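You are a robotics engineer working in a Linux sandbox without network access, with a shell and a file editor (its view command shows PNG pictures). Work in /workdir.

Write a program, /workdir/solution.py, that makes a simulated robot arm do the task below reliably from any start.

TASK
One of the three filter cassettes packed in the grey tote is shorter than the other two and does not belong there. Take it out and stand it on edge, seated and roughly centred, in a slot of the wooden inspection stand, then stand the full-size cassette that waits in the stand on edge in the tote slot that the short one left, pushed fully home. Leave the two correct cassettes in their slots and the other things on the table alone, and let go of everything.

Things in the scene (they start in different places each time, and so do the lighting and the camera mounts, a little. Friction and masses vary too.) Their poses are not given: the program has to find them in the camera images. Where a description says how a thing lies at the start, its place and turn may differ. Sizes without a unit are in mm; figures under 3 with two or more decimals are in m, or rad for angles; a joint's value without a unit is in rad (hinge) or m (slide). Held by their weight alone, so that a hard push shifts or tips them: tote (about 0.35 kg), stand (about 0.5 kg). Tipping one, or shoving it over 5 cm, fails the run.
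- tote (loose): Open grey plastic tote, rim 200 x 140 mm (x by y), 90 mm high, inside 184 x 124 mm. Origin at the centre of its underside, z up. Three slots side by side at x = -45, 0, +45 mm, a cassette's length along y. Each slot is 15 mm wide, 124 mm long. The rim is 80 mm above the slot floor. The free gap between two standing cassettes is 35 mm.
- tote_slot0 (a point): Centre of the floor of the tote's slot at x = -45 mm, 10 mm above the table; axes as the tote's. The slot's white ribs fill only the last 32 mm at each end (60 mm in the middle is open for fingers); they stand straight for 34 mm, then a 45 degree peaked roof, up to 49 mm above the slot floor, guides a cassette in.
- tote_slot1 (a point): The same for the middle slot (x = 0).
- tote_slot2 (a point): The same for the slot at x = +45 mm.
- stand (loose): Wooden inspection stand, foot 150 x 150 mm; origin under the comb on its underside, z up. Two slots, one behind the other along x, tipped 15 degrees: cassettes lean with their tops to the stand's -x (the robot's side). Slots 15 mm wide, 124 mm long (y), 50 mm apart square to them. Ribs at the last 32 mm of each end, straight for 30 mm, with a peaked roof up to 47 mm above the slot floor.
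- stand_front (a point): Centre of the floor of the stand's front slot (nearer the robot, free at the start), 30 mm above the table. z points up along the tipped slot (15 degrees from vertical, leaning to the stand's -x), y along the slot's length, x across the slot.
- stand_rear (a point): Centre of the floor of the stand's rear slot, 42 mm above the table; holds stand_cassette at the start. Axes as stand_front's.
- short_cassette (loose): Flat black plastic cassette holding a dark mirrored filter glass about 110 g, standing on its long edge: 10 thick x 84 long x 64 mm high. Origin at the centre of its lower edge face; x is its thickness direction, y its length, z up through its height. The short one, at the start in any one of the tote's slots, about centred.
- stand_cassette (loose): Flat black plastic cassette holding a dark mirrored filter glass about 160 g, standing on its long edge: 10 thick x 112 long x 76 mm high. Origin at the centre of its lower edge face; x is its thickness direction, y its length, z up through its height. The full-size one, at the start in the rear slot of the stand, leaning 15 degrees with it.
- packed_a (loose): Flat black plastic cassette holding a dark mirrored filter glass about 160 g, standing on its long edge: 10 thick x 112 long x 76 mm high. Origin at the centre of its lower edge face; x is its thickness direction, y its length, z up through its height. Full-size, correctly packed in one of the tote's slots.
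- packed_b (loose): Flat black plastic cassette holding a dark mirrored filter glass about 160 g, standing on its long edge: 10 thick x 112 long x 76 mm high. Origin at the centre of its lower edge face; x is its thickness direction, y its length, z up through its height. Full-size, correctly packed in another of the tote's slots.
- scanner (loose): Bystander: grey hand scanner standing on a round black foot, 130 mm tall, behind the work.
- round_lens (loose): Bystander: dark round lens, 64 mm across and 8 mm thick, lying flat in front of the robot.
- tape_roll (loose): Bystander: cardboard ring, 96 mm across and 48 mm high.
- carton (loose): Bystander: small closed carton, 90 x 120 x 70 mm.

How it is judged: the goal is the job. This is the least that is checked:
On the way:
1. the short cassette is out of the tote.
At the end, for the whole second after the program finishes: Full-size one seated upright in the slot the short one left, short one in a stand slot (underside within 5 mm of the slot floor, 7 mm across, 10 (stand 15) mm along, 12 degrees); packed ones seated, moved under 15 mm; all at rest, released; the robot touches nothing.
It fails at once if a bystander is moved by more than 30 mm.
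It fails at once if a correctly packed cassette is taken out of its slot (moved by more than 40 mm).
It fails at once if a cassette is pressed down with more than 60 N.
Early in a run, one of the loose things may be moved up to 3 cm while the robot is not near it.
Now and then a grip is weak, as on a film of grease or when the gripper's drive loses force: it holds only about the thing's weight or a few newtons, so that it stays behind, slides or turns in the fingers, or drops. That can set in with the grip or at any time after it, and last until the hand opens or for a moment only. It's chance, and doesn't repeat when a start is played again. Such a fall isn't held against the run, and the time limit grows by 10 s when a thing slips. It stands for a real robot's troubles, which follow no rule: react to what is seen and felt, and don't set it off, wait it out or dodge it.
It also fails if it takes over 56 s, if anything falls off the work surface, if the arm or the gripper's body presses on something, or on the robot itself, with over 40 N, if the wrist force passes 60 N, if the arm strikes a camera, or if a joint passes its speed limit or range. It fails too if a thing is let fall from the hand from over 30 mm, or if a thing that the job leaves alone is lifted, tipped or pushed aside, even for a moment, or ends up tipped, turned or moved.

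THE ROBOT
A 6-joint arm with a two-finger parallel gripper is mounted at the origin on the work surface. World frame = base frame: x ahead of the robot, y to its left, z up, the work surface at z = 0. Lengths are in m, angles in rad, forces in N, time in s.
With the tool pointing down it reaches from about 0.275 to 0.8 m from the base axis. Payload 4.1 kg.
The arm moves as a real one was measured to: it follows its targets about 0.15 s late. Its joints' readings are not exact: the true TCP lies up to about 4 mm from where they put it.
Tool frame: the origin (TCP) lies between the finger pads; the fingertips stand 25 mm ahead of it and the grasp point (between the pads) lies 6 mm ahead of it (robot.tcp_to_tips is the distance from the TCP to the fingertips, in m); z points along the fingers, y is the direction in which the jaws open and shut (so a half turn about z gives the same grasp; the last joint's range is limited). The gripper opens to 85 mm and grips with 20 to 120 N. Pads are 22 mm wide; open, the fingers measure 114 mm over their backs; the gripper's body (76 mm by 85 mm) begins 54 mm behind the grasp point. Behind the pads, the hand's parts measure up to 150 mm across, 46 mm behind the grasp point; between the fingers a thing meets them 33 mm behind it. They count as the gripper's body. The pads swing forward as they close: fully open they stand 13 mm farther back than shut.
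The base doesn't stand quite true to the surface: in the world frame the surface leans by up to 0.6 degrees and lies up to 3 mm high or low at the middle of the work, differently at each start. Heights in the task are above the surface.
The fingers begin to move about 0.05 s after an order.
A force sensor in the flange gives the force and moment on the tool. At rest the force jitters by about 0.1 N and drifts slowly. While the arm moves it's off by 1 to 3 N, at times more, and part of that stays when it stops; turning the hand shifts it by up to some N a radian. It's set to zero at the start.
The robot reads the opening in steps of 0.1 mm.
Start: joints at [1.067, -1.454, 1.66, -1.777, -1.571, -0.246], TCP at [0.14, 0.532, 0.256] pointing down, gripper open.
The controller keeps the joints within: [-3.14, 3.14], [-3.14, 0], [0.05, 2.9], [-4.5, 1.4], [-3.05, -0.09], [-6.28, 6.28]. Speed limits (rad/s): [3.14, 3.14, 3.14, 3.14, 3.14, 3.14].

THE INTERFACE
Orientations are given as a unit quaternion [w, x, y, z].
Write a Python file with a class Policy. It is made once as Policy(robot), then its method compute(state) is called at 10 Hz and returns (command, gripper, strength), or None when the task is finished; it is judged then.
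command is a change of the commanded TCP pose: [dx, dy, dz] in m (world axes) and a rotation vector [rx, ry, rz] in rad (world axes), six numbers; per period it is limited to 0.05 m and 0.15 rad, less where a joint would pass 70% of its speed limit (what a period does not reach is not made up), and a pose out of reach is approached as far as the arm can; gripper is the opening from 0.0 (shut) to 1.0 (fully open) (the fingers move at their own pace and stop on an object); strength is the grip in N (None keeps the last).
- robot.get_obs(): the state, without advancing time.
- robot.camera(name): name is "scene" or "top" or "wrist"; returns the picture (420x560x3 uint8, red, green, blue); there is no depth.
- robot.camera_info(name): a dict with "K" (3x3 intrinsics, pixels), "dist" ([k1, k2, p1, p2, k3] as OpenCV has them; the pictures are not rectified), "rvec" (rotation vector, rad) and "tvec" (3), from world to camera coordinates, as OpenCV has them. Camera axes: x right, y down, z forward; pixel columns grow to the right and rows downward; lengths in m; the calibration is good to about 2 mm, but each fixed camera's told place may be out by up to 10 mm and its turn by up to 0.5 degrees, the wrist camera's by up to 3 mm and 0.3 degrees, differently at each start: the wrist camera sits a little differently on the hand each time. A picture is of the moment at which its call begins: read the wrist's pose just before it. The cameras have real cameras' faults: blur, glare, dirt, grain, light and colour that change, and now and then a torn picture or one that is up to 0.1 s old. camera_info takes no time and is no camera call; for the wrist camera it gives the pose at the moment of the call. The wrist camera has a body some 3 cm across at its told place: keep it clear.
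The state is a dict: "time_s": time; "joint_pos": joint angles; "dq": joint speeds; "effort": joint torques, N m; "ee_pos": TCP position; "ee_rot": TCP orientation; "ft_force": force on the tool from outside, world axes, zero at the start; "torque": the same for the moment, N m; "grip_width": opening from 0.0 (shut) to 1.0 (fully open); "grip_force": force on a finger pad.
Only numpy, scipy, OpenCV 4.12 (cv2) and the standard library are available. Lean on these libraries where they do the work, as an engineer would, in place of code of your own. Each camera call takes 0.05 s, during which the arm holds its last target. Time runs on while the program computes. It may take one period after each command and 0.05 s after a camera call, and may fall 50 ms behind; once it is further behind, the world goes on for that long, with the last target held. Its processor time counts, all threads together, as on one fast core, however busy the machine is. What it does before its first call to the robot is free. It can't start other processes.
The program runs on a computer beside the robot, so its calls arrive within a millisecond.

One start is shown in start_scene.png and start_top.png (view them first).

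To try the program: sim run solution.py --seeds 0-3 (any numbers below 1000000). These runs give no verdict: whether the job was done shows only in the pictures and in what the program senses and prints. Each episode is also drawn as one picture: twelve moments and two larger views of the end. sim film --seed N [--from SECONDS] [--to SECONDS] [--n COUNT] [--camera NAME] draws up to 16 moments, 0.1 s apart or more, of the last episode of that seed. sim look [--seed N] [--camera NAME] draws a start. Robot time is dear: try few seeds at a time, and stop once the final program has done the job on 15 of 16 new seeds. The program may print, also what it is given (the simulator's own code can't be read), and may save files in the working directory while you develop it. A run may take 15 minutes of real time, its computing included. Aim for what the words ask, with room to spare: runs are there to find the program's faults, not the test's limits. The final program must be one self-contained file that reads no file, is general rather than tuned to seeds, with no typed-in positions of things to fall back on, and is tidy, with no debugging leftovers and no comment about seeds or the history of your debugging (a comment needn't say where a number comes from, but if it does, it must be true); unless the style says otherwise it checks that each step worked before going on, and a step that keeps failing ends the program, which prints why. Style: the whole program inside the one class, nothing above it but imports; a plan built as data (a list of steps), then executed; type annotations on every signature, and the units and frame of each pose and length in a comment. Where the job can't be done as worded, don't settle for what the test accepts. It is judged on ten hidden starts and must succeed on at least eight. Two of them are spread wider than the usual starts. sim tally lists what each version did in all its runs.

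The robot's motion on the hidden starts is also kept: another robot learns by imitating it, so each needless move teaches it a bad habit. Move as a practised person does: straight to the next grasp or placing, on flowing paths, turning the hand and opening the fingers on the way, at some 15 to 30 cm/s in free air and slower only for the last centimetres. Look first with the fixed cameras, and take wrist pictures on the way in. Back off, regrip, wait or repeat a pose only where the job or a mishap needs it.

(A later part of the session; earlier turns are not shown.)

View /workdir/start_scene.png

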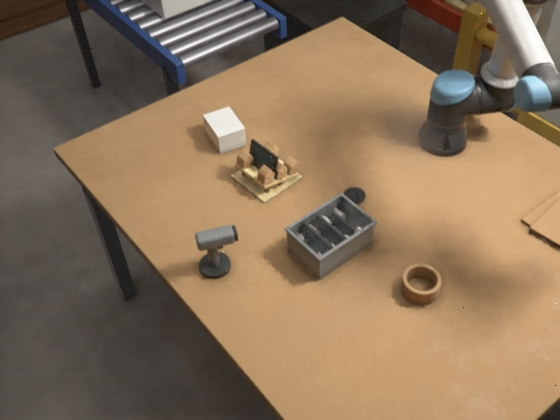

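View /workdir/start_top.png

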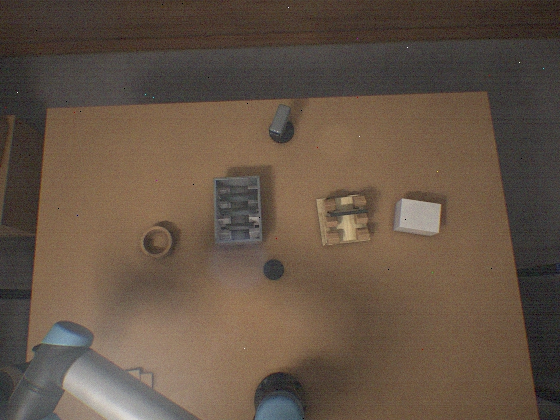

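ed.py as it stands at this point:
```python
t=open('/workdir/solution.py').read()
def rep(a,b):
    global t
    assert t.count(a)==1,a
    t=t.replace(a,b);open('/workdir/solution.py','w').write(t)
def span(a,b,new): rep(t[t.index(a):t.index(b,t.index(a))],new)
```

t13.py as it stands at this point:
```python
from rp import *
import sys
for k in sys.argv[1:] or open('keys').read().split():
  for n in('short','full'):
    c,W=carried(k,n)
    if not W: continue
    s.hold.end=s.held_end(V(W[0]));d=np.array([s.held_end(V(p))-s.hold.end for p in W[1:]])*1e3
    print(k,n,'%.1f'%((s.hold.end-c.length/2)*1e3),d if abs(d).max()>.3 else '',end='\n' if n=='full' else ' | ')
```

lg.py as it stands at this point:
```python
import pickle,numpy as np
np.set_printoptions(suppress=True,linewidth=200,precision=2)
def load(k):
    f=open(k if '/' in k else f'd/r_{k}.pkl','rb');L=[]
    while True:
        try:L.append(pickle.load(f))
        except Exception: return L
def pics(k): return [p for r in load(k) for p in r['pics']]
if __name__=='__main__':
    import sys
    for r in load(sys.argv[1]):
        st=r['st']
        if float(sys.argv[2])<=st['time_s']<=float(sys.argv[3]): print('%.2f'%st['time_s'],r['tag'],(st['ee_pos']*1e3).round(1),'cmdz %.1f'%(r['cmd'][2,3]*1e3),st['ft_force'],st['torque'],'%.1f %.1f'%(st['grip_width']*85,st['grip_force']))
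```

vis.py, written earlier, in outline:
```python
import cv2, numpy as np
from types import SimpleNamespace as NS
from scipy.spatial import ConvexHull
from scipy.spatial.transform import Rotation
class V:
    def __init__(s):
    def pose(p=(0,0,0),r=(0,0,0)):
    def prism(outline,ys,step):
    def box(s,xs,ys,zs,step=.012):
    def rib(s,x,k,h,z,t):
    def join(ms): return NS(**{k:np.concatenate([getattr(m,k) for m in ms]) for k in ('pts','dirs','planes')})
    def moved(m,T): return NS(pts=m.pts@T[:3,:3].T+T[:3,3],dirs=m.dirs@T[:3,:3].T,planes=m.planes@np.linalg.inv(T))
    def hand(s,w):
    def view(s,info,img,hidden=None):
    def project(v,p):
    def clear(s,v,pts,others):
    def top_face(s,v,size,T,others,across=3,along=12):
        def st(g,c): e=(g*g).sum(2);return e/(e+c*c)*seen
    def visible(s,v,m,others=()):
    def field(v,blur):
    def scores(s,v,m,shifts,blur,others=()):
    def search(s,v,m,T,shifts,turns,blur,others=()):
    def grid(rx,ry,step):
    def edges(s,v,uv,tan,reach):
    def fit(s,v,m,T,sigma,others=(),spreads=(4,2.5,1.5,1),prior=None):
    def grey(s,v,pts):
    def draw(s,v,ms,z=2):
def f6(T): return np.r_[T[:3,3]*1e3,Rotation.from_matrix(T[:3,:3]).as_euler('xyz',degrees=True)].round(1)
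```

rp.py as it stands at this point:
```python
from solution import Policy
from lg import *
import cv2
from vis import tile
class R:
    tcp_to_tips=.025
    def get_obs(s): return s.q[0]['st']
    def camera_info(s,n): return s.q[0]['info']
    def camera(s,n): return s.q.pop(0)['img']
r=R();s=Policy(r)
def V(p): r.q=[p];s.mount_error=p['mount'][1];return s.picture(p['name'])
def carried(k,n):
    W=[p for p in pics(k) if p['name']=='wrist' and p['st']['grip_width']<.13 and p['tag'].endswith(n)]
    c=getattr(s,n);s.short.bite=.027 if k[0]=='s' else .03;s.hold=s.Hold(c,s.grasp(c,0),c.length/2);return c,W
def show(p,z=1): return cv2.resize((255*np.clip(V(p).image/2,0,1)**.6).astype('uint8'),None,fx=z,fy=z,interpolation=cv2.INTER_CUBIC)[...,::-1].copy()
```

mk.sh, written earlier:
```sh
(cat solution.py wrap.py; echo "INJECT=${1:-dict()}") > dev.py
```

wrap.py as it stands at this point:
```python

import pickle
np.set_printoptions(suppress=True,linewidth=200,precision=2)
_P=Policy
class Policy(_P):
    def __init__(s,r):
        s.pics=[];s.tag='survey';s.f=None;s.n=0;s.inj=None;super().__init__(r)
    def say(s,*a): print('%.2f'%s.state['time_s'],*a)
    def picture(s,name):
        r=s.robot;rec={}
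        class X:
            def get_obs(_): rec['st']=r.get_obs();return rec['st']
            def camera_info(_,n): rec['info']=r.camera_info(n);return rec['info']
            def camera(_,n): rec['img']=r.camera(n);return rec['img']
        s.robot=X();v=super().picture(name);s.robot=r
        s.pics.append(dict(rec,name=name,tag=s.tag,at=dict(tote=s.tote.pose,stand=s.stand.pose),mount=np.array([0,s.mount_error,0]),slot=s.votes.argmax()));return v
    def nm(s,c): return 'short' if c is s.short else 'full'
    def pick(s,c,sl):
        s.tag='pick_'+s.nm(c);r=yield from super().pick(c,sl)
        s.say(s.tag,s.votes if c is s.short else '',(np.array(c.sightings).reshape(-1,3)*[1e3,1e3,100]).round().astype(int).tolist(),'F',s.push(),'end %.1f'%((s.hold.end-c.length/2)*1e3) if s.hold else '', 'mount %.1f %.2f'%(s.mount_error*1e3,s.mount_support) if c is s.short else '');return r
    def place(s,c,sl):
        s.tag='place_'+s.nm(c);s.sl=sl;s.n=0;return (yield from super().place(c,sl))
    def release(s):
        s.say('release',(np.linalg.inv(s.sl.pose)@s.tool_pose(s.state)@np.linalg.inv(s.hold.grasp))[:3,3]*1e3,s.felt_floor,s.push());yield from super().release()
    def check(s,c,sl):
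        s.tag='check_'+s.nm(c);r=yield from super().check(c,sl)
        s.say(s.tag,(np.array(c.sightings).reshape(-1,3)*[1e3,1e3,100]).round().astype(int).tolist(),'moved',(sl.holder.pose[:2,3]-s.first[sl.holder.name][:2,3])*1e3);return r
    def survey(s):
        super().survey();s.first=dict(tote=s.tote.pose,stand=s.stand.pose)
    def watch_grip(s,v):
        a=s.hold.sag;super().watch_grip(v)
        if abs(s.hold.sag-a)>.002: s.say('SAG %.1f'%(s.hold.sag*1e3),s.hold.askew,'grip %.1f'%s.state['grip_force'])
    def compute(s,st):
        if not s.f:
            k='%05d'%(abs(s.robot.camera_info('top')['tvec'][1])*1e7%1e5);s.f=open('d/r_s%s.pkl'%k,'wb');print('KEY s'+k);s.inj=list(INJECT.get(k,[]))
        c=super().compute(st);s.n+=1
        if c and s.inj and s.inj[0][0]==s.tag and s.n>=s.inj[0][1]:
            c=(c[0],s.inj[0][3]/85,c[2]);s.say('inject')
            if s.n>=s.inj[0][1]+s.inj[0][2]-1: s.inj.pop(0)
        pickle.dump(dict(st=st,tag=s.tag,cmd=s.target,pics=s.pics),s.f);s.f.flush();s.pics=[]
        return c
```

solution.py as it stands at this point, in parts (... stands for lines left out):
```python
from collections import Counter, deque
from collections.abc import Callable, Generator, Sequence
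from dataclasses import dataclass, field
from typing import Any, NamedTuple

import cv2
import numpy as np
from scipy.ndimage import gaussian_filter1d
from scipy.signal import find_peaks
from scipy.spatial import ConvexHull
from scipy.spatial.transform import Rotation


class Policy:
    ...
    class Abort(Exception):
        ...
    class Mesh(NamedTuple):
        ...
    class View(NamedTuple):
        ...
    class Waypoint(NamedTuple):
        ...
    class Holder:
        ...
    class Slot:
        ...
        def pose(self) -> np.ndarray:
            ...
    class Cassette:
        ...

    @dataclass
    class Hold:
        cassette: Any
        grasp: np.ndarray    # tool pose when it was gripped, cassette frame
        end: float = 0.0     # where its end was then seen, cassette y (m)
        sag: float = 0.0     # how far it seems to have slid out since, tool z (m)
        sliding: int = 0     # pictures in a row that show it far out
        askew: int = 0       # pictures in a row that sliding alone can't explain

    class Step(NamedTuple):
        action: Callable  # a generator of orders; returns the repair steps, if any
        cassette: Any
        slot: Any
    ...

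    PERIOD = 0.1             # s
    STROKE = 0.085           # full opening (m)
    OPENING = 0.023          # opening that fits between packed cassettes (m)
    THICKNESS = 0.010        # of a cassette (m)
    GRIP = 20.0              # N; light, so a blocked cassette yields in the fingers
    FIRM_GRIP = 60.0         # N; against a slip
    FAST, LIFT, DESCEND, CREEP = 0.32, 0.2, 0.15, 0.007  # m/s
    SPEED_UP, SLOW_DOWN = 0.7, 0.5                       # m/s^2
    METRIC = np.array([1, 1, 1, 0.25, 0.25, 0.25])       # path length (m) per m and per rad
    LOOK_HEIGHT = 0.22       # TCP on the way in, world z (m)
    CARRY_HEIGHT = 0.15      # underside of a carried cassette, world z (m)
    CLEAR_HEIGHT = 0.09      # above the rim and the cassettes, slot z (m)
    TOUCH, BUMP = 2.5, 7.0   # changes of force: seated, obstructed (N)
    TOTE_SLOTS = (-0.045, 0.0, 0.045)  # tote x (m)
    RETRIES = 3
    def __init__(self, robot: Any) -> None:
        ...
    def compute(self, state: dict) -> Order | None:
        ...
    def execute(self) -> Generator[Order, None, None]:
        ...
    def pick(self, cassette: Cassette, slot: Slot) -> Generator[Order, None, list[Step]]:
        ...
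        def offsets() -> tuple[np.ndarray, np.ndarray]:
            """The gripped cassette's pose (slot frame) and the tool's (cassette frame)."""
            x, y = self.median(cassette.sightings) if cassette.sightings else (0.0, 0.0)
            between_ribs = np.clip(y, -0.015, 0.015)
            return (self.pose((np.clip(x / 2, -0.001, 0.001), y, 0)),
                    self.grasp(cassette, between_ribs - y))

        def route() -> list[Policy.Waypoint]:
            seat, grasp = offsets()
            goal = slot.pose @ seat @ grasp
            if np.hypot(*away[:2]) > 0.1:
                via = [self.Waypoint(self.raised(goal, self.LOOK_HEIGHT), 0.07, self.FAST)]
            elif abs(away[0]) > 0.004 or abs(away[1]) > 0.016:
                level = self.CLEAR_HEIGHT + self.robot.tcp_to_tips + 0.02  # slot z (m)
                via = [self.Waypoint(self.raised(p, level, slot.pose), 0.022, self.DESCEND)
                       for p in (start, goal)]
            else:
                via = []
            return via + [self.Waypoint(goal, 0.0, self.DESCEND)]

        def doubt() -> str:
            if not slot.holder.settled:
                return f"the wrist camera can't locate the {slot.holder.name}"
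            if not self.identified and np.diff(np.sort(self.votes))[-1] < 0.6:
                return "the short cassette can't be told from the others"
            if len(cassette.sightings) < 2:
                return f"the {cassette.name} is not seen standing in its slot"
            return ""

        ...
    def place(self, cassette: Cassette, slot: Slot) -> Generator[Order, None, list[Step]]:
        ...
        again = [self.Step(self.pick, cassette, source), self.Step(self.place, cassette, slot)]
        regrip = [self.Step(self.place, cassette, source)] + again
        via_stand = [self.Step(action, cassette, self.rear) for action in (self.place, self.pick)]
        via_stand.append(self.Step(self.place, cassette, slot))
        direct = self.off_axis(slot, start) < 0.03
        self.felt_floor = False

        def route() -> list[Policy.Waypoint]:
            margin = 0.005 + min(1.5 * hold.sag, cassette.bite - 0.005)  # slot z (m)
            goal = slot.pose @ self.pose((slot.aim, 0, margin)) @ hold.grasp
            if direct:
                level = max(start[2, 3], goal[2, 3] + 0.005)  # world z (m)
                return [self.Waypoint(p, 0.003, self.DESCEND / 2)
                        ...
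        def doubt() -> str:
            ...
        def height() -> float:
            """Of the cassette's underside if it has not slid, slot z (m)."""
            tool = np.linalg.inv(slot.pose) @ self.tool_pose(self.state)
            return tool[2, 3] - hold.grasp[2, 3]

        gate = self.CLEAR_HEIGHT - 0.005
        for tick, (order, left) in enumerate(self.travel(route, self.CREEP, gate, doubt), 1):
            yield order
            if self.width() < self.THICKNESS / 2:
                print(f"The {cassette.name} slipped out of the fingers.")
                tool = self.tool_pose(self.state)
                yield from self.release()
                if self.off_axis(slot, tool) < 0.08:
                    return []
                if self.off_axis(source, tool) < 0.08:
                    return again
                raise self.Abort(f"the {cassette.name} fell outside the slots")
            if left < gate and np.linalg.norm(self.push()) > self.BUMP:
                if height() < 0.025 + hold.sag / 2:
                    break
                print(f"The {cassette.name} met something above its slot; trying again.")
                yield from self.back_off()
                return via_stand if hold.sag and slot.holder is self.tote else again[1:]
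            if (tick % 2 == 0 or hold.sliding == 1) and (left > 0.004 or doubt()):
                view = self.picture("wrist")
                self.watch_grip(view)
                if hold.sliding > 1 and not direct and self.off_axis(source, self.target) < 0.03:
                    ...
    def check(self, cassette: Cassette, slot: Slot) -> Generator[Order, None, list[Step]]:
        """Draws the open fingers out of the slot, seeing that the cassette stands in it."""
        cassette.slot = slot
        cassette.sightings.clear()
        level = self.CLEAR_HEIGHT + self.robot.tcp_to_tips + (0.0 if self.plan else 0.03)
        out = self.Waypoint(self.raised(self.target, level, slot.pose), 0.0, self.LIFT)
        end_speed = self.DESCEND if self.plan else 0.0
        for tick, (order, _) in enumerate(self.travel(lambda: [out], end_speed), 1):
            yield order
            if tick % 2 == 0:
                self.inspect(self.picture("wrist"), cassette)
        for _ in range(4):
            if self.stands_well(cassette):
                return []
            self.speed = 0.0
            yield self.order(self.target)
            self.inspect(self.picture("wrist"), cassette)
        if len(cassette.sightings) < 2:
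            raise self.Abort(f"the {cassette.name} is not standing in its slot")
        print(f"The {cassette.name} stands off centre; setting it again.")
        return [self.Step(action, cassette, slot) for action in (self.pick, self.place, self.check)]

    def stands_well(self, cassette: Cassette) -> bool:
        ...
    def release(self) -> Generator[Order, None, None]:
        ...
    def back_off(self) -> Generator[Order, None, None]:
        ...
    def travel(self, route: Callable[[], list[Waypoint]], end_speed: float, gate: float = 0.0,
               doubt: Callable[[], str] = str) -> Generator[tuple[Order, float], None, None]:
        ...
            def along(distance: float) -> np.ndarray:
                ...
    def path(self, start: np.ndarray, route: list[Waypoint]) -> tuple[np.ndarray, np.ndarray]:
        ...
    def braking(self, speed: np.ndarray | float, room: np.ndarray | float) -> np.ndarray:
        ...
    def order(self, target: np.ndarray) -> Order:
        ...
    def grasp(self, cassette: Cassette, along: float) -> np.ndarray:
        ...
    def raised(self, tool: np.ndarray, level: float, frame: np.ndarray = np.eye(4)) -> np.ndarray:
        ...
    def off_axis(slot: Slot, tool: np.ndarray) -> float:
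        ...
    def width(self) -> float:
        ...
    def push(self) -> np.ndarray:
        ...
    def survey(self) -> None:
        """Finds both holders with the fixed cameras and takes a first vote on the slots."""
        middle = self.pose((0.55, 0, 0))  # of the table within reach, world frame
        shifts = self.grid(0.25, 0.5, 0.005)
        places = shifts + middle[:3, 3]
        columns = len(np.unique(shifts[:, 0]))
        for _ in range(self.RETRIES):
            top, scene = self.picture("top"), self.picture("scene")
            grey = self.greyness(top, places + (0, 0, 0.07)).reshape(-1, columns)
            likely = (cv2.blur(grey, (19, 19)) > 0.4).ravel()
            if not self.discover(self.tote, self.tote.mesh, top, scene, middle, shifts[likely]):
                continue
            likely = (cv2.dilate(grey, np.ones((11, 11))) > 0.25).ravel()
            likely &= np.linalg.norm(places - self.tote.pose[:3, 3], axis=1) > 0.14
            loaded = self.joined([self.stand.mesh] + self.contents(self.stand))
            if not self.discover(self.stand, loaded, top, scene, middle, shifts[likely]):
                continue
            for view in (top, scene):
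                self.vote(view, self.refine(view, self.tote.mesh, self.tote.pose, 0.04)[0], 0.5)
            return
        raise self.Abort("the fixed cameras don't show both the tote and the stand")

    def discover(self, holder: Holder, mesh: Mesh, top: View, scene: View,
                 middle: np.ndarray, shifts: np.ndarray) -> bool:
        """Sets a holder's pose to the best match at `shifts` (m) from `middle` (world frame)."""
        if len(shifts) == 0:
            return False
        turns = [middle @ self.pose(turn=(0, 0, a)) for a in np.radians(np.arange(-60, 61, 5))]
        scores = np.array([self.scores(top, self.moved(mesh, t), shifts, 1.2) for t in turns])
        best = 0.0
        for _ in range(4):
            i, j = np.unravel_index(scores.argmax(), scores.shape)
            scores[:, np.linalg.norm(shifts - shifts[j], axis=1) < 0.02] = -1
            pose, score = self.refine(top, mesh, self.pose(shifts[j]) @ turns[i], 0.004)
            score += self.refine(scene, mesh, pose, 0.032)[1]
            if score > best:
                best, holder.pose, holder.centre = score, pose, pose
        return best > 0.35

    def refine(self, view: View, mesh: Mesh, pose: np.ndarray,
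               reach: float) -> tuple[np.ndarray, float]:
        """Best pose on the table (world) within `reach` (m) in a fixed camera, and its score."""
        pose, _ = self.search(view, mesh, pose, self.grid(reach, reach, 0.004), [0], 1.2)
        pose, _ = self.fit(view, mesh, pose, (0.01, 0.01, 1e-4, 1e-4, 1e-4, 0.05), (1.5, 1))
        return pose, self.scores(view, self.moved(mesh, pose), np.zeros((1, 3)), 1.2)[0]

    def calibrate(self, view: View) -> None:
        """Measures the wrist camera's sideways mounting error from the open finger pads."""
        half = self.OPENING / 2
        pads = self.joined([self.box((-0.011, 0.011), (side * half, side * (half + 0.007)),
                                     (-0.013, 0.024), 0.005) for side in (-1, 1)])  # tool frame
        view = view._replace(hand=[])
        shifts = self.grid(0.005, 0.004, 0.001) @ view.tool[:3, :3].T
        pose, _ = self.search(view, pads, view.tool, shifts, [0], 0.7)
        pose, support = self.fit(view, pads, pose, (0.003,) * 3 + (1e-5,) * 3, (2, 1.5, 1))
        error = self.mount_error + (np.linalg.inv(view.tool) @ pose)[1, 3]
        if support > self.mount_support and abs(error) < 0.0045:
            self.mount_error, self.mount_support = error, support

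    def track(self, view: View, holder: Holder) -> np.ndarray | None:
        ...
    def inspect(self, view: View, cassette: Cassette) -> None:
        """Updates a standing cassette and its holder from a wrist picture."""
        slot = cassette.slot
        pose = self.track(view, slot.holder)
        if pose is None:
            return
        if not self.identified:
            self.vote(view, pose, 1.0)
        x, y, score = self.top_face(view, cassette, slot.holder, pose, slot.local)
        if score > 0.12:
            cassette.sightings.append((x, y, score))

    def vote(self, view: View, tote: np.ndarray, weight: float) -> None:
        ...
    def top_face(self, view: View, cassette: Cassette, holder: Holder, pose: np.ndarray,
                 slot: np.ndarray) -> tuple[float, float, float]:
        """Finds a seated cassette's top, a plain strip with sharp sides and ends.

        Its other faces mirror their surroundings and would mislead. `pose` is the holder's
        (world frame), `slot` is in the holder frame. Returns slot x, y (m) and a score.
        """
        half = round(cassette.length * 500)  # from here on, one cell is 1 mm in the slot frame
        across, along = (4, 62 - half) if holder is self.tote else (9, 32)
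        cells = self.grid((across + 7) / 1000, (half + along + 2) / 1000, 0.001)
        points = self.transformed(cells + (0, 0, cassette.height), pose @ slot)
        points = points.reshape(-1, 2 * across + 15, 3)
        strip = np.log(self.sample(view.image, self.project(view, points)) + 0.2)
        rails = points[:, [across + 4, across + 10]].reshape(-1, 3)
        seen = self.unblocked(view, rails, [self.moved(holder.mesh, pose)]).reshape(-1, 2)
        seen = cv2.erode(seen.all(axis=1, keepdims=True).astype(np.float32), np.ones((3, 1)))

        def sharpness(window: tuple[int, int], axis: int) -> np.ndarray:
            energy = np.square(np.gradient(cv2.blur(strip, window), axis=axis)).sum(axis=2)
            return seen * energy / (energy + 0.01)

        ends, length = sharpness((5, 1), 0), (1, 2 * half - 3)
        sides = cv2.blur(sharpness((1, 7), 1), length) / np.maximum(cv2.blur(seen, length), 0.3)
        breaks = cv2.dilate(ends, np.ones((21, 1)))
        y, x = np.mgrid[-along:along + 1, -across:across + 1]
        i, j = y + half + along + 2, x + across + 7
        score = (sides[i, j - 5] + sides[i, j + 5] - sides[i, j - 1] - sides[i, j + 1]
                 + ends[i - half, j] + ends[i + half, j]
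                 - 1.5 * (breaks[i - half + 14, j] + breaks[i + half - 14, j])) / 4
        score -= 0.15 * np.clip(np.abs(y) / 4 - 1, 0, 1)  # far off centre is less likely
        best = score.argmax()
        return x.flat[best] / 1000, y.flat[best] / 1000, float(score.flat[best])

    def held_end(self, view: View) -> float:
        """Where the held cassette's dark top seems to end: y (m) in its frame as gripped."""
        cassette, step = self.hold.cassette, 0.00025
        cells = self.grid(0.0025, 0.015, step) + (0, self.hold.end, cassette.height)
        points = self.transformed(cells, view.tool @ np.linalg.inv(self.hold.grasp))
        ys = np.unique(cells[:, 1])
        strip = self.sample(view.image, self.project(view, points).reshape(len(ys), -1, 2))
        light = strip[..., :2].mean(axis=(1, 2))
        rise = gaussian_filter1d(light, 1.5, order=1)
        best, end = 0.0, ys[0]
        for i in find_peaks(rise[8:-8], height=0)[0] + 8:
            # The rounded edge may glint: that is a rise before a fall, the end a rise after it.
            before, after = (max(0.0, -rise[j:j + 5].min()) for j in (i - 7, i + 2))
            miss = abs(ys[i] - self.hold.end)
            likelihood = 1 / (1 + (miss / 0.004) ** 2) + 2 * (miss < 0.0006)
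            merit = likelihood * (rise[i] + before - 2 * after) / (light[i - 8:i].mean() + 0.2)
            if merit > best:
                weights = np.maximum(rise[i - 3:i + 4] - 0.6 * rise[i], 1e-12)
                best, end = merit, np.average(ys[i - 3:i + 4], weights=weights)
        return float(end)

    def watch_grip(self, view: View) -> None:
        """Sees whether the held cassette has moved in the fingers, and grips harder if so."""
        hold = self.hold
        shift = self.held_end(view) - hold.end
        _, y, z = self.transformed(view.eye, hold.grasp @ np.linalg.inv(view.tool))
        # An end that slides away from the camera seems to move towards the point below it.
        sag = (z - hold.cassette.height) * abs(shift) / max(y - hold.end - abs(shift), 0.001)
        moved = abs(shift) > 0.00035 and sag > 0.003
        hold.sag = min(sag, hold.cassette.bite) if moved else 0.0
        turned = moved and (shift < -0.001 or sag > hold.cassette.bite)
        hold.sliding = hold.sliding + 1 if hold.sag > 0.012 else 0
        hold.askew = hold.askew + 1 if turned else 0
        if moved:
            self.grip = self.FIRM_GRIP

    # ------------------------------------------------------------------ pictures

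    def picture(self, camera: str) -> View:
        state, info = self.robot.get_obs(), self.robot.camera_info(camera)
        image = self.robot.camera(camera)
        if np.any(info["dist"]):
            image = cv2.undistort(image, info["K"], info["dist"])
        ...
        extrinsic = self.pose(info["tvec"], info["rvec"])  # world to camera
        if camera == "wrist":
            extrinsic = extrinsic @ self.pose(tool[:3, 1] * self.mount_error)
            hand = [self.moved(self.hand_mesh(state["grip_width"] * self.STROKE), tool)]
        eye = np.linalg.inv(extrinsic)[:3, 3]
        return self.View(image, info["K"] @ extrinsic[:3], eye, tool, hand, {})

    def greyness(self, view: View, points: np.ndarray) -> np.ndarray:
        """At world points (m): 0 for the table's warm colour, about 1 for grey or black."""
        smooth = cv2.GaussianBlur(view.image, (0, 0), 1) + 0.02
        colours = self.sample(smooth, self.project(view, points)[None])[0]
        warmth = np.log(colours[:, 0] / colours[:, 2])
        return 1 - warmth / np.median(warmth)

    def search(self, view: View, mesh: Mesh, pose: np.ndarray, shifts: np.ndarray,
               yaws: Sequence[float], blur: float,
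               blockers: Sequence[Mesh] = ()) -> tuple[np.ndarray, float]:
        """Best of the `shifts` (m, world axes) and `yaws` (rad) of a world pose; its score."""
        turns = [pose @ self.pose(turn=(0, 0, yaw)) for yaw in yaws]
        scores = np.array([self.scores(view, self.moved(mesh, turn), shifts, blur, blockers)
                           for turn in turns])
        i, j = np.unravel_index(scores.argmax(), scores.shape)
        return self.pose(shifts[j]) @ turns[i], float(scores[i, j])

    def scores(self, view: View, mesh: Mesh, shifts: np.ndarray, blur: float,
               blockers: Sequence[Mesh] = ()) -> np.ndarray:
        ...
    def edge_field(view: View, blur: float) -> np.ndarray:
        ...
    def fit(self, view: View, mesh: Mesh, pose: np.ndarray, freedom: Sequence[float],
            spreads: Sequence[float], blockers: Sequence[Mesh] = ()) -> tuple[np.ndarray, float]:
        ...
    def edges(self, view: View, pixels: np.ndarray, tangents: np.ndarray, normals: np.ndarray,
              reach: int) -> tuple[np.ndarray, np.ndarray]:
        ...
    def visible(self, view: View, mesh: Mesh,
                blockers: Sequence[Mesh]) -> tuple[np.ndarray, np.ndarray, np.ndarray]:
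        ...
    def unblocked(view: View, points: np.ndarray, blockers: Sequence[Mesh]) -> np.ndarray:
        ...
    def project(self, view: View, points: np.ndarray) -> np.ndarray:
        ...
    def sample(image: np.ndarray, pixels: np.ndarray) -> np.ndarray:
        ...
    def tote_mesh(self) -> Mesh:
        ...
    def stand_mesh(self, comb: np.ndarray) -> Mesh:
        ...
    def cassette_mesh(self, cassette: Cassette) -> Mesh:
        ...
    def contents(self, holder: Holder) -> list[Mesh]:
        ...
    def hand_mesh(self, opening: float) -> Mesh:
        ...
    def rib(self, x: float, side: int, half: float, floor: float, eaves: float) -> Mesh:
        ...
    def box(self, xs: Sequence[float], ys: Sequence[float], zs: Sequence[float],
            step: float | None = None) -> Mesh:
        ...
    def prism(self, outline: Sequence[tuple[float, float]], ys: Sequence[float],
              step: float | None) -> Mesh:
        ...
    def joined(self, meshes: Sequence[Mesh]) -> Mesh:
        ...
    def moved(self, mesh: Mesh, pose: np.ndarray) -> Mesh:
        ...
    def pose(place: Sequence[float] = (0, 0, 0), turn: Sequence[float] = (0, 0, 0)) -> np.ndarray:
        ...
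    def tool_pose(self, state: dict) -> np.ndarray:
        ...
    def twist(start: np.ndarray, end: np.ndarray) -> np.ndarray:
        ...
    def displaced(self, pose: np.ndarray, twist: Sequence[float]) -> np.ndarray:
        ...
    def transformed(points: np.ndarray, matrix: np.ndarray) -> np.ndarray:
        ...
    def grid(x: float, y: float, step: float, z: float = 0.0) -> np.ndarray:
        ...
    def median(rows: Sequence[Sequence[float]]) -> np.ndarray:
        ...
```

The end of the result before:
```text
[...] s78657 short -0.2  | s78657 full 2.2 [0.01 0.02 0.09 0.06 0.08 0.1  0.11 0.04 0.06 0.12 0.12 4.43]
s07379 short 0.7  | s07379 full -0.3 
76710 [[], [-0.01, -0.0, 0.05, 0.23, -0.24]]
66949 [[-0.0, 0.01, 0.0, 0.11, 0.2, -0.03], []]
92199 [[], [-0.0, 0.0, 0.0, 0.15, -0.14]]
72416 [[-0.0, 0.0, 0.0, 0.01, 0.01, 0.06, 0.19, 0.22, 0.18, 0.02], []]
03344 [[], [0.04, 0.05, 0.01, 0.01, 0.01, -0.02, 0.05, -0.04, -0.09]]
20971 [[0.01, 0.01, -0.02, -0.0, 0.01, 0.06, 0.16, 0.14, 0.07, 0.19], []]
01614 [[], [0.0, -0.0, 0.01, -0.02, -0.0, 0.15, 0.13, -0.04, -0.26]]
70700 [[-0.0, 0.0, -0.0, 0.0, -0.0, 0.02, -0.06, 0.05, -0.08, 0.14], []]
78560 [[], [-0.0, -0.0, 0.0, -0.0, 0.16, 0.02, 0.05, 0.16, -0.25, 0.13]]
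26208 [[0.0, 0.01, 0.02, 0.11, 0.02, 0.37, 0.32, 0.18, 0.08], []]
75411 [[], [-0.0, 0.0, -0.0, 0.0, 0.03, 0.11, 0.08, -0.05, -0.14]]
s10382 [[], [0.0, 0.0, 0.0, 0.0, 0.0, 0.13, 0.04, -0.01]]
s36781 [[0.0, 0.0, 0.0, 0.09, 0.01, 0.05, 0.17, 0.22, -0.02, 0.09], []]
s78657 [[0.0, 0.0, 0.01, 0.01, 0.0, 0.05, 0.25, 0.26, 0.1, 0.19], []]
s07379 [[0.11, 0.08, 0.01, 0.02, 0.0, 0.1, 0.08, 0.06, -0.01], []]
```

```bash
cd /workdir; python3 - <<'E'
from ed import *
rep('''            merit = likelihood * (rise[i] + before - 2 * after) / (light[i - 8:i].mean() + 0.2)
''','''            shape = rise[i] + before - 2 * max(0.0, after - before)
            merit = likelihood * shape / (light[i - 8:i].mean() + 0.2)
''')
span("        if len(cassette.sightings) < 2:\n            raise","    def release",'''        print(f"The {cassette.name} is not seen to stand well; setting it again.")
        return [self.Step(action, cassette, slot) for action in (self.pick, self.place, self.check)]

    def stands_well(self, cassette: Cassette) -> bool:
        """Whether it is plainly seen near its slot's centre or, failing that, was felt to seat."""
        plain = [sighting for sighting in cassette.sightings if sighting[-1] > 0.35]
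        return abs(self.median(plain)[1]) < 0.009 if len(plain) >= 2 else self.felt_floor

''')
rep("if score > 0.12:","if score > 0.08:")
rep('''        score -= 0.15 * np.clip(np.abs(y) / 4 - 1, 0, 1)  # far off centre is less likely
''','''        score -= 0.15 * np.clip(np.abs(y) / 4 - 1, 0, 1)  # far off centre is less likely
''')
w=open('wrap.py').read()
w=w.replace("stand=s.stand.pose)\n    def watch","""stand=s.stand.pose)
        if s.inj and s.inj[0][0]=='shift':
            _,x,y,a=s.inj.pop(0)
            for h in(s.tote,s.stand): h.pose=h.centre=h.pose@s.pose((x,y,0),(0,0,a))
            s.votes=np.roll(s.votes,1);s.odd_slot.local=s.tote_slots[s.votes.argmax()]
    def watch""")
w=w.replace("s.sl=sl;s.n=0;return","s.sl=sl;s.n=0\n        if s.inj and s.inj[0][0]=='bias_'+s.nm(c): d=s.inj.pop(0)[1];s.hold.grasp[1,3]+=d;s.hold.end+=d\n        return")
open('wrap.py','w').write(w)
E
python3 t13.py | grep -c '\['
cat > go.sh <<'E'
sim run dev.py --seeds $1 | tee -a all.txt | grep -v -e drawn -e printed: | sed 's/(forces sm.*limit)//'
E
sh mk.sh "{'10382':[('shift',.03,0,.1),('place_short',1,4,10.8),('place_full',1,4,10.8)],'36781':[('shift',-.03,0,-.1),('place_short',1,2,10.8),('place_full',1,2,10.8)],'78657':[('shift',0,-.03,0),('bias_full',.011)]}"; sh go.sh 11-13
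```

```text
5
seed 11: ran (21.9 s, 0.8 s of it while the program computed)
  peaks : {'wrist_N': 23.39, 'joint_speed': 0.25}
    KEY s10382
    4.75 pick_short [-1.18  2.5  -0.45] [[0, -2, 41], [0, -2, 47], [-1, -2, 59], [0, -2, 31]] F [-0.34 -0.03  2.35] end 0.0 mount 0.6 0.59
    4.75 inject
    4.90 inject
    5.00 SAG 5.1 0 grip 0.0
    5.00 inject
    5.15 inject
    5.25 SAG 27.0 1 grip 0.0
    The short cassette slipped out of the fingers.
    5.40 release [-20.09 314.53  42.73] False [ 0.3   0.08 -0.5 ]
    7.05 pick_short [-1.18  2.5  -0.45] [[0, -2, 65], [0, -2, 60], [0, -2, 37]] F [-0.9  -0.16  2.44] end 0.0 mount 0.6 0.59
    11.40 release [-0.82  0.03 -0.76] True [-9.53  4.84 16.78]
    11.95 check_short [[-5, 0, 42], [-6, 0, 49]] moved [11.96 -0.86]
    13.45 pick_full  [[-4, -1, 52], [-4, 0, 45], [-3, 0, 48]] F [-1.49  0.9   1.86] end 0.0 
    13.45 inject
    13.60 inject
    13.70 inject
    13.85 inject
    13.95 SAG 30.1 0 grip 0.1
    The full-size cassette slipped out of the fingers.
    14.10 release [  97.45 -301.51   90.34] False [-0.24  0.15 -0.6 ]
    15.65 pick_full  [[-7, 0, 41], [-8, 0, 41], [-7, 0, 46]] F [-5.63  1.76  8.99] end 0.0 
    19.65 release [ 0.15  0.   -0.1 ] True [-1.64 -1.59  8.4 ]
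    20.60 check_full [[-1, 0, 52], [0, 0, 57], [0, 0, 43]] moved [13.68  0.55]
    Done: the cassettes are swapped.
seed 12: ran (26.4 s, 0.3 s of it while the program computed)
  peaks : {'wrist_N': 16.84, 'joint_speed': 0.27}
    KEY s36781
    4.55 pick_short [ 1.56 -0.3  -0.85] [[-1, -3, 37], [0, -3, 40], [0, -2, 50], [0, -2, 38]] F [-0.49  0.2   2.36] end 0.0 mount -0.5 0.61
    4.55 inject
    4.70 inject
    4.80 SAG 4.9 0 grip 0.0
    5.05 SAG 15.8 0 grip 60.2
    The short cassette is sliding out; setting it back to grip it anew.
    7.70 release [ 0.26  0.01 15.33] True [-1.54  1.82 11.9 ]
    9.00 pick_short [ 1.56 -0.3  -0.85] [[1, -1, 17], [0, -1, 21]] F [-0.91  0.66  2.3 ] end 0.0 mount -0.5 0.61
    13.40 release [-0.8   0.03  0.08] True [-8.31 -1.56 13.3 ]
    13.95 check_short [[-4, 1, 45], [-4, 1, 42]] moved [ 0.57 -6.12]
    15.45 pick_full  [[-3, 2, 45], [-3, 2, 22], [-3, 1, 23]] F [-1.12  0.12  2.23] end 0.0 
    15.45 inject
    15.60 inject
    15.70 SAG 7.7 0 grip 0.1
    15.95 SAG 15.5 0 grip 62.2
    The full-size cassette is sliding out; setting it back to grip it anew.
    18.70 release [-0.88 -0.03 15.41] True [-6.44 -1.69 12.06]
    19.90 pick_full  [[-5, 0, 52], [-5, 0, 51]] F [-2.49 -0.15  2.65] end 0.0 
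    24.15 release [ 0.16 -0.05 -0.63] True [-3.19  2.1  11.14]
    25.10 check_full [[-1, 0, 26], [0, 0, 27], [0, 1, 27]] moved [ 3.77 -7.96]
    Done: the cassettes are swapped.
seed 13: ran (29.5 s, 0.25 s of it while the program computed)
  peaks : {'wrist_N': 24.54, 'joint_speed': 0.26}
    KEY s78657
    4.75 pick_short [-0.47  1.43 -0.5 ] [[0, 2, 45], [0, -1, 62], [0, 0, 62], [0, 2, 51]] F [-1.07  0.2   4.29] end 0.0 mount 1.3 0.59
    8.90 release [-0.82  0.1   0.03] True [-5.54 -0.5  10.13]
    9.45 check_short [[-4, -1, 51], [-5, 1, 47]] moved [-10.67  -9.15]
    10.95 pick_full  [[-3, -3, 64], [-2, -3, 64], [-2, -1, 50]] F [-1.53  0.09  2.75] end 0.0 
    The full-size cassette met something above its slot; trying again.
    14.15 SAG 34.0 1 grip 26.6
    The full-size cassette has turned; straightening it in the stand.
    14.80 SAG 18.6 4 grip 63.4
    15.05 SAG 14.2 0 grip 63.5
    15.30 SAG 34.0 1 grip 63.6
    15.55 SAG 9.5 0 grip 63.7
    15.80 SAG 34.0 1 grip 63.7
    The full-size cassette is sliding out; setting it back to grip it anew.
    16.35 SAG 17.0 0 grip 63.7
    16.60 SAG 0.0 0 grip 63.7
    16.85 SAG 34.0 1 grip 63.7
    17.00 SAG 23.2 2 grip 63.7
    17.15 SAG 34.0 3 grip 63.7
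    17.40 SAG 0.0 0 grip 63.7
    17.65 SAG 17.1 0 grip 63.7
    17.80 SAG 9.9 0 grip 63.7
    17.95 SAG 24.3 0 grip 63.7
    18.10 SAG 0.0 0 grip 63.7
    18.25 SAG 22.8 1 grip 63.7
    18.40 SAG 7.4 0 grip 63.7
    18.55 SAG 0.0 0 grip 63.7
    19.00 release [-0.76  0.41 12.39] True [-11.97   3.21  21.5 ]
    20.20 pick_full  [[-8, 26, 36], [-8, 26, 34]] F [-0.71 -0.53 -0.04] end 0.0 
    22.15 release [-1.23 -0.05 -0.  ] True [-0.54 -0.8   2.13]
    23.25 pick_full  [[-3, 0, 57], [-4, 0, 55]] F [-0.86 -0.66  0.04] end 0.0 
    27.25 release [-0.09  0.04 -0.42] True [0.09 0.28 3.37]
    28.20 check_full [[0, 1, 58], [0, 1, 57], [0, -2, 58]] moved [-9.49 -9.04]
    Done: the cassettes are swapped.
3 run
```

```bash
cd /workdir; python3 - <<'E'
from ed import *
span("            between_ribs =","        def route()",'''            lean = (x - np.clip(2 * x / 3, -0.0025, 0.0025)) / cassette.height  # off the ribs (rad)
            between_ribs = np.clip(y, -0.015, 0.015)  # where the fingers fit, slot y (m)
            return self.pose((0, y, 0), (0, lean, 0)), self.grasp(cassette, between_ribs - y)

''')
rep("if hold.sliding > 1 and not direct and self.off_axis(source, self.target) < 0.03:","leaving = slot is not source and self.off_axis(source, self.target) < 0.03\n                if hold.sliding > 1 and leaving:")
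span("        hold.sag = min(sag,","    # ------------------------------------------------------------------ pictures",'''        turned = moved and (shift < -0.001 or sag > hold.cassette.bite)
        sag = min(sag, hold.cassette.bite) if moved else 0.0
        hold.sure = max(hold.sure, min(sag, hold.sag))
        hold.sag = max(hold.sure, sag)
        hold.sliding = hold.sliding + 1 if sag > 0.012 else 0
        hold.askew = hold.askew + 1 if turned else 0
        self.grip = self.FIRM_GRIP if hold.sag else self.GRIP

''')
rep("        sliding: int = 0 ","        sure: float = 0.0    # as much of that as two pictures in a row have shown (m)\n        sliding: int = 0 ")
E
cat > sp.py <<'E'
from lg import *;import sys,cv2
from vis import tile
I=[]
for k in sys.argv[1:]:
    L=load(k);t=np.array([r['st']['time_s'] for r in L]);p=np.array([r['st']['ee_pos'] for r in L]);v=np.linalg.norm(np.diff(p,axis=0),axis=1)/np.diff(t)
    F=np.array([np.linalg.norm(r['st']['ft_force']) for r in L])
    im=np.full((300,1600,3),255,np.uint8)
    for y in(.1,.2,.3):im[int(290-y*800)]=220
    for x,y,c in((t[1:],v,(0,0,0)),(t,p[:,2],(255,0,0)),(t,F/100,(0,0,255))): cv2.polylines(im,[np.c_[x*85,290-y*800].astype(np.int32)],False,c,1,cv2.LINE_AA)
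    I.append(im)
    for tag,h in(('pick_short',.043),('place_short',.047),('pick_full',.033),('place_full',.08)):
        q=p[[r['tag']==tag for r in L]];T=[r for r in L if r['tag']==tag][-1]['cmd'];l=(q-q[-1])@T[:3,:3];i=np.where(-l[:,2]>h)[0][-1]
        print(k,tag,'along,across at entry',np.array([np.interp(-h,l[i:i+2,2],l[i:i+2,a]) for a in(0,1)])*1e3)
tile(I,1)
E
python3 sp.py s07379; sim film --seed 13 --from 13 --to 28 --n 12 --camera wrist
```

View /workdir/v.png

```text
s07379 pick_short along,across at entry [0.45 0.28]
s07379 place_short along,across at entry [0.98 0.15]
s07379 pick_full along,across at entry [-1.8  -0.18]
s07379 place_full along,across at entry [0.3  0.21]
picture: /workdir/pics/part_0_13.png
```

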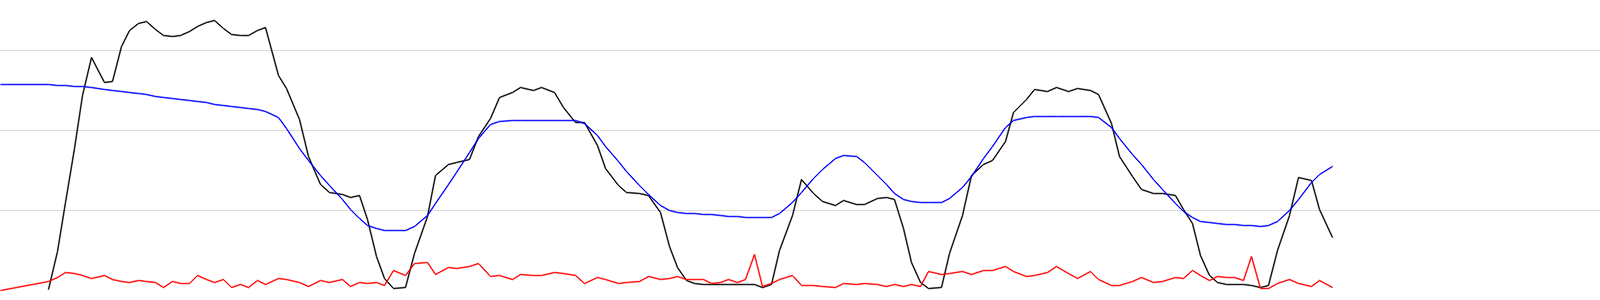

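View /workdir/pics/part_0_13.png

```bash
cd /workdir; cat > t15.py <<'E'
from rp import *
import time
# survey margins on logged runs, and top-camera-only detection on the still pictures
orig=s.refine
def refine(*a):
    o=orig(*a);log.append(o);return o
s.refine=refine
for k in open('keys').read().split():
    P=pics(k);r.q=P[:2];log=[];t=time.process_time();s.survey();sc=np.array([o[1] for o in log[:16]]).reshape(2,4,2).sum(2)
    print(k,'%.2f'%(time.process_time()-t),sc[0],sc[1],[((getattr(s,n).pose-P[-1]['at'][n])[:2,3]*1e3).round() for n in('tote','stand')])
E
OPENBLAS_NUM_THREADS=1 python3 t15.py
```

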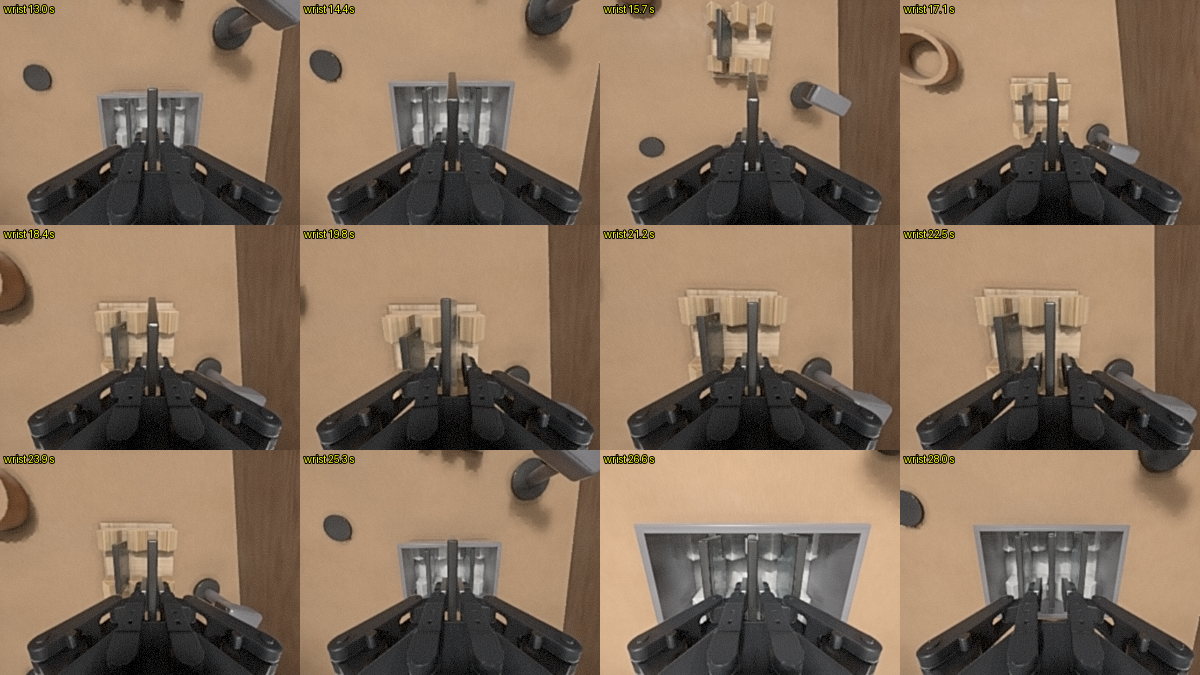

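```text
76710 0.40 [1.   0.6  0.78 0.36] [0.94 0.47 0.28 0.73] [array([6., 3.]), array([2., 2.])]
66949 0.39 [0.99 0.9  0.87 0.61] [1.1  0.35 0.23 0.52] [array([-11.,  15.]), array([-9., 12.])]
92199 0.28 [0.94 0.86 0.65 0.8 ] [0.94 0.27 0.35 0.76] [array([5., 5.]), array([5., 4.])]
72416 0.27 [1.14 1.   0.95 0.89] [1.08 0.37 0.43 0.84] [array([-2., -4.]), array([-1., -6.])]
03344 0.28 [1.01 0.64 0.35 0.35] [1.04 0.41 0.79 0.46] [array([-10.,  -0.]), array([-13.,   4.])]
20971 0.32 [0.91 0.83 0.82 0.71] [0.89 0.35 0.64 0.64] [array([-4.,  3.]), array([-2., -2.])]
01614 0.27 [0.78 0.52 0.67 0.66] [0.73 0.33 0.33 0.59] [array([-3., -1.]), array([ 0., -0.])]
70700 0.27 [1.06 0.89 0.93 0.71] [1.15 0.44 0.35 0.93] [array([-1.,  2.]), array([0., 1.])]
78560 0.26 [1.01 0.82 0.89 0.93] [1.06 0.41 0.41 0.7 ] [array([-2., -5.]), array([-1., -4.])]
26208 0.28 [0.84 0.73 0.49 0.73] [0.77 0.67 0.28 0.58] [array([6., 6.]), array([7., 6.])]
75411 0.30 [1.07 0.91 0.88 0.61] [1.15 0.37 0.24 0.86] [array([-5.,  5.]), array([-6.,  7.])]
s10382 0.79 [1.03 0.85 0.69 0.91] [0.91 0.76 0.75 0.37] [array([-14.,  -1.]), array([-12.,   1.])]
s36781 0.28 [1.11 1.   0.99 0.91] [1.03 0.31 0.9  0.86] [array([-4.,  8.]), array([-1.,  6.])]
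s78657 0.31 [0.94 0.7  0.89 0.57] [0.37 0.39 0.83 0.74] [array([9., 9.]), array([10., 10.])]
s07379 0.39 [1.05 0.84 0.89 0.67] [0.94 0.3  0.34 0.29] [array([-1., 13.]), array([-3., 12.])]
```

```bash
cd /workdir; cat > t16.py <<'E'
from rp import *
orig=s.refine
def refine(*a):
    o=orig(*a);log.append(o);return o
s.refine=refine;I=[]
for k in ('s78657','s10382'):
    P=pics(k);r.q=P[:2];log=[];s.survey();im=show(P[0],2);v=V(P[0])
    for T,sc in log[8:16:2]: print(T[:2,3],sc);cv2.circle(im,tuple((2*s.project(v,T[:3,3])).astype(int)),6,(0,255,0),2)
    I.append(im[100:700,100:1020])
tile(I,2)
E
python3 t16.py
```

View /workdir/v.png

```text
[ 0.46 -0.4 ] 0.22742516
[ 0.42 -0.39] 0.19576804
[0.68 0.21] 0.28674495
[0.68 0.19] 0.19989356
[ 0.54 -0.1 ] 0.37267983
[ 0.58 -0.11] 0.22146319
[ 0.56 -0.11] 0.21116093
[ 0.49 -0.09] 0.20996615
```

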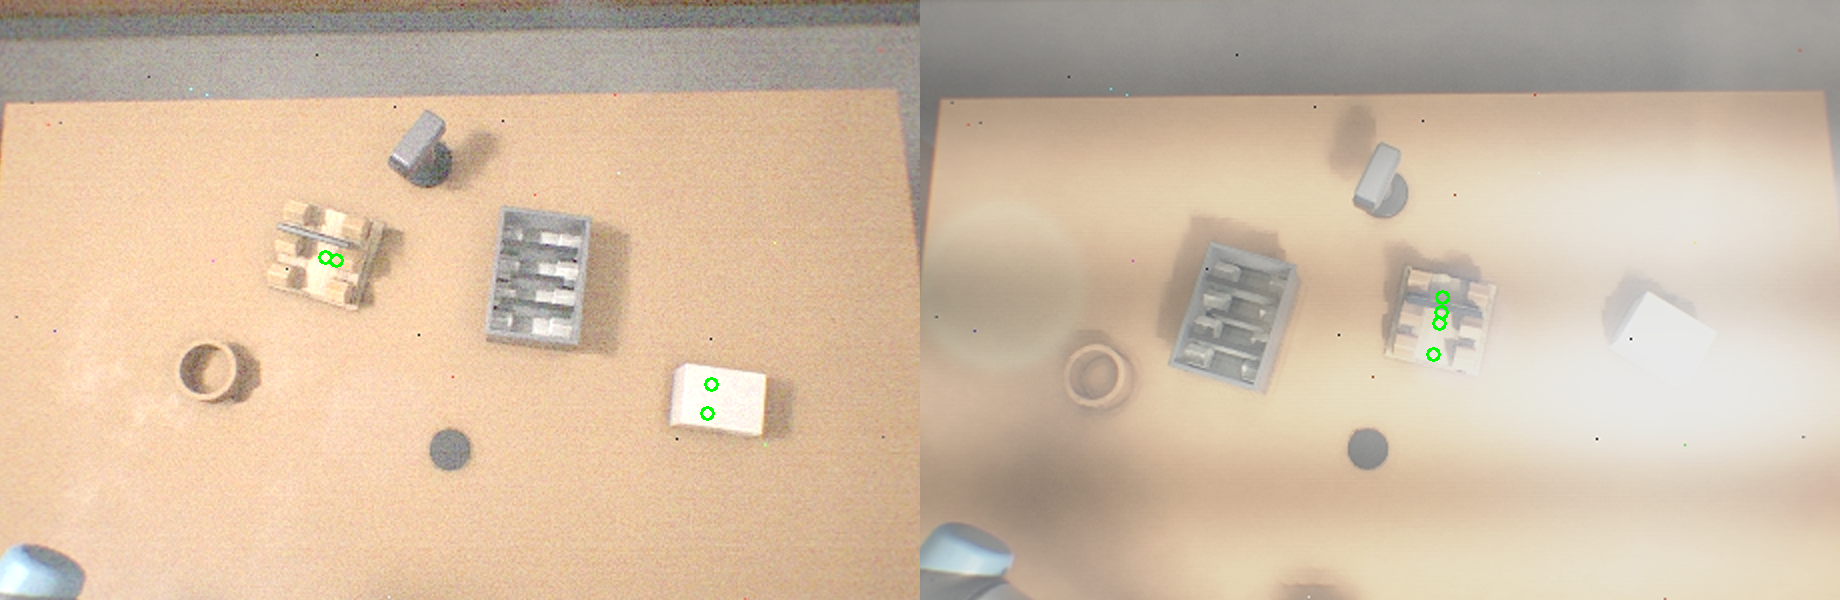

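```bash
cd /workdir; python3 - <<'E'
from ed import *
span("        middle = self.pose((0.55","    def calibrate",'''        for _ in range(self.RETRIES):
            views = self.picture("top"), self.picture("scene")
            if self.discover(self.tote, *views) and self.discover(self.stand, *views):
                for view in views:
                    self.vote(view, self.refine(view, self.tote.mesh, self.tote.pose, 0.04), 0.5)
                return
        raise self.Abort("the fixed cameras don't show both the tote and the stand")

    def discover(self, holder: Holder, top: View, scene: View) -> bool:
        """Sets a holder's pose to the one on the table that matches best in both views."""
        middle = self.pose((0.55, 0, 0))  # of the table within reach, world frame
        shifts = self.grid(0.25, 0.5, 0.005)
        places = shifts + middle[:3, 3] + (0, 0, 0.06)  # at half a holder's height, world frame
        busy = np.ones(len(places))  # only places that show many edges are tried
        for view in (top, scene):
            edges = cv2.blur(np.linalg.norm(self.edge_field(view, 1.2), axis=2), (31, 31))
            busy *= self.sample(edges, self.project(view, places)[None])[0]
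        mesh = holder.mesh
        if holder is self.stand:
            mesh = self.joined([mesh] + self.contents(holder))
            busy *= np.linalg.norm(places - self.tote.pose[:3, 3], axis=1) > 0.16
        likely = busy >= np.quantile(busy, 0.9)
        turns = [middle @ self.pose(turn=(0, 0, a)) for a in np.radians(np.arange(-60, 61, 5))]
        scores = np.zeros((2, len(turns), len(shifts)), np.float32)
        for view, table in zip((top, scene), scores):
            table[:, likely] = [self.scores(view, self.moved(mesh, turn), shifts[likely], 1.2)
                                for turn in turns]
        maps = scores.reshape(2, len(turns), len(np.unique(shifts[:, 1])), -1)
        total = maps[0] + maximum_filter(maps[1], (1, 11, 11))  # the cameras disagree a little
        i, j = divmod(total.argmax(), len(shifts))
        holder.pose = holder.centre = self.refine(top, mesh, self.pose(shifts[j]) @ turns[i], 0.004)
        return total.max() > 0.35

    def refine(self, view: View, mesh: Mesh, pose: np.ndarray, reach: float) -> np.ndarray:
        """The world pose within `reach` (m) of `pose` that best fits a fixed camera's view."""
        pose, _ = self.search(view, mesh, pose, self.grid(reach, reach, 0.004), [0], 1.2)
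        return self.fit(view, mesh, pose, (0.01, 0.01, 1e-4, 1e-4, 1e-4, 0.05), (1.5, 1))[0]

''')
span("    def greyness","    def search","")
rep("import gaussian_filter1d","import gaussian_filter1d, maximum_filter")
rep("0.32, 0.2, 0.15, 0.007  # m/s","0.3, 0.22, 0.18, 0.007  # m/s")
E
cat > t15.py <<'E'
from rp import *
import time,sys
def tr(f,e,a):
    if e=='return' and f.f_code.co_name=='discover':
        l=f.f_locals;T=l['total'].reshape(25,-1).max(0);d=np.linalg.norm(l['shifts']-l['shifts'][l['j']],axis=1)
        print(' | %.2f near %.2f far %.2f rank %4d'%(T.max(),T[d>.025].max(),T[d>.08].max(),(l['busy']>l['busy'][l['j']]).sum()),end='')
for k in sys.argv[1:] or open('keys').read().split():
    P=pics(k);r.q=P[:2];t=time.process_time();s.survey();print(k,'%.2f'%(time.process_time()-t),end='');r.q=P[:2];sys.setprofile(tr);s.survey();sys.setprofile(None)
    print('',*[((getattr(s,n).pose-P[-1]['at'][n])[:2,3]*1e3).round() for n in('tote','stand')])
E
OPENBLAS_NUM_THREADS=1 python3 t15.py
```

```text
76710 0.42 | 0.64 near 0.52 far 0.42 rank 2024 | 0.93 near 0.64 far 0.39 rank  160 [6. 3.] [2. 2.]
66949 0.35 | 0.97 near 0.84 far 0.48 rank  664 | 0.94 near 0.76 far 0.43 rank  278 [-11.  15.] [-9. 12.]
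92199 0.37 | 0.93 near 0.79 far 0.56 rank  288 | 0.88 near 0.69 far 0.31 rank   65 [5. 5.] [5. 4.]
72416 0.39 | 1.04 near 0.82 far 0.59 rank  110 | 0.98 near 0.70 far 0.33 rank   39 [-2. -4.] [-1. -6.]
03344 0.35 | 0.90 near 0.69 far 0.48 rank  813 | 1.09 near 0.70 far 0.39 rank  396 [-10.  -0.] [-13.   4.]
20971 0.39 | 0.82 near 0.69 far 0.45 rank  563 | 0.86 near 0.63 far 0.39 rank  196 [-4.  2.] [-2. -2.]
01614 0.36 | 0.77 near 0.66 far 0.39 rank  276 | 0.69 near 0.53 far 0.35 rank  355 [-3. -1.] [ 0. -0.]
70700 0.41 | 1.03 near 0.87 far 0.61 rank  977 | 1.02 near 0.75 far 0.38 rank  330 [-1.  2.] [0. 1.]
78560 0.38 | 1.05 near 0.89 far 0.59 rank   58 | 0.98 near 0.75 far 0.44 rank  406 [-2. -5.] [-1. -4.]
26208 0.41 | 0.83 near 0.71 far 0.46 rank  194 | 0.72 near 0.59 far 0.30 rank   61 [6. 6.] [7. 6.]
75411 0.41 | 0.94 near 0.77 far 0.44 rank 1682 | 1.07 near 0.73 far 0.43 rank  110 [-5.  5.] [-6.  7.]
s10382 0.43 | 0.93 near 0.76 far 0.50 rank   88 | 0.85 near 0.72 far 0.36 rank  407 [-14.  -1.] [-12.   1.]
s36781 0.41 | 1.05 near 0.89 far 0.54 rank 1241 | 0.95 near 0.79 far 0.31 rank  278 [-4.  8.] [-1.  6.]
s78657 0.41 | 0.96 near 0.84 far 0.54 rank  247 | 0.72 near 0.69 far 0.34 rank   47 [9. 9.] [10. 10.]
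s07379 0.42 | 0.97 near 0.83 far 0.55 rank  922 | 0.84 near 0.59 far 0.39 rank  145 [-1. 13.] [-3. 12.]
```

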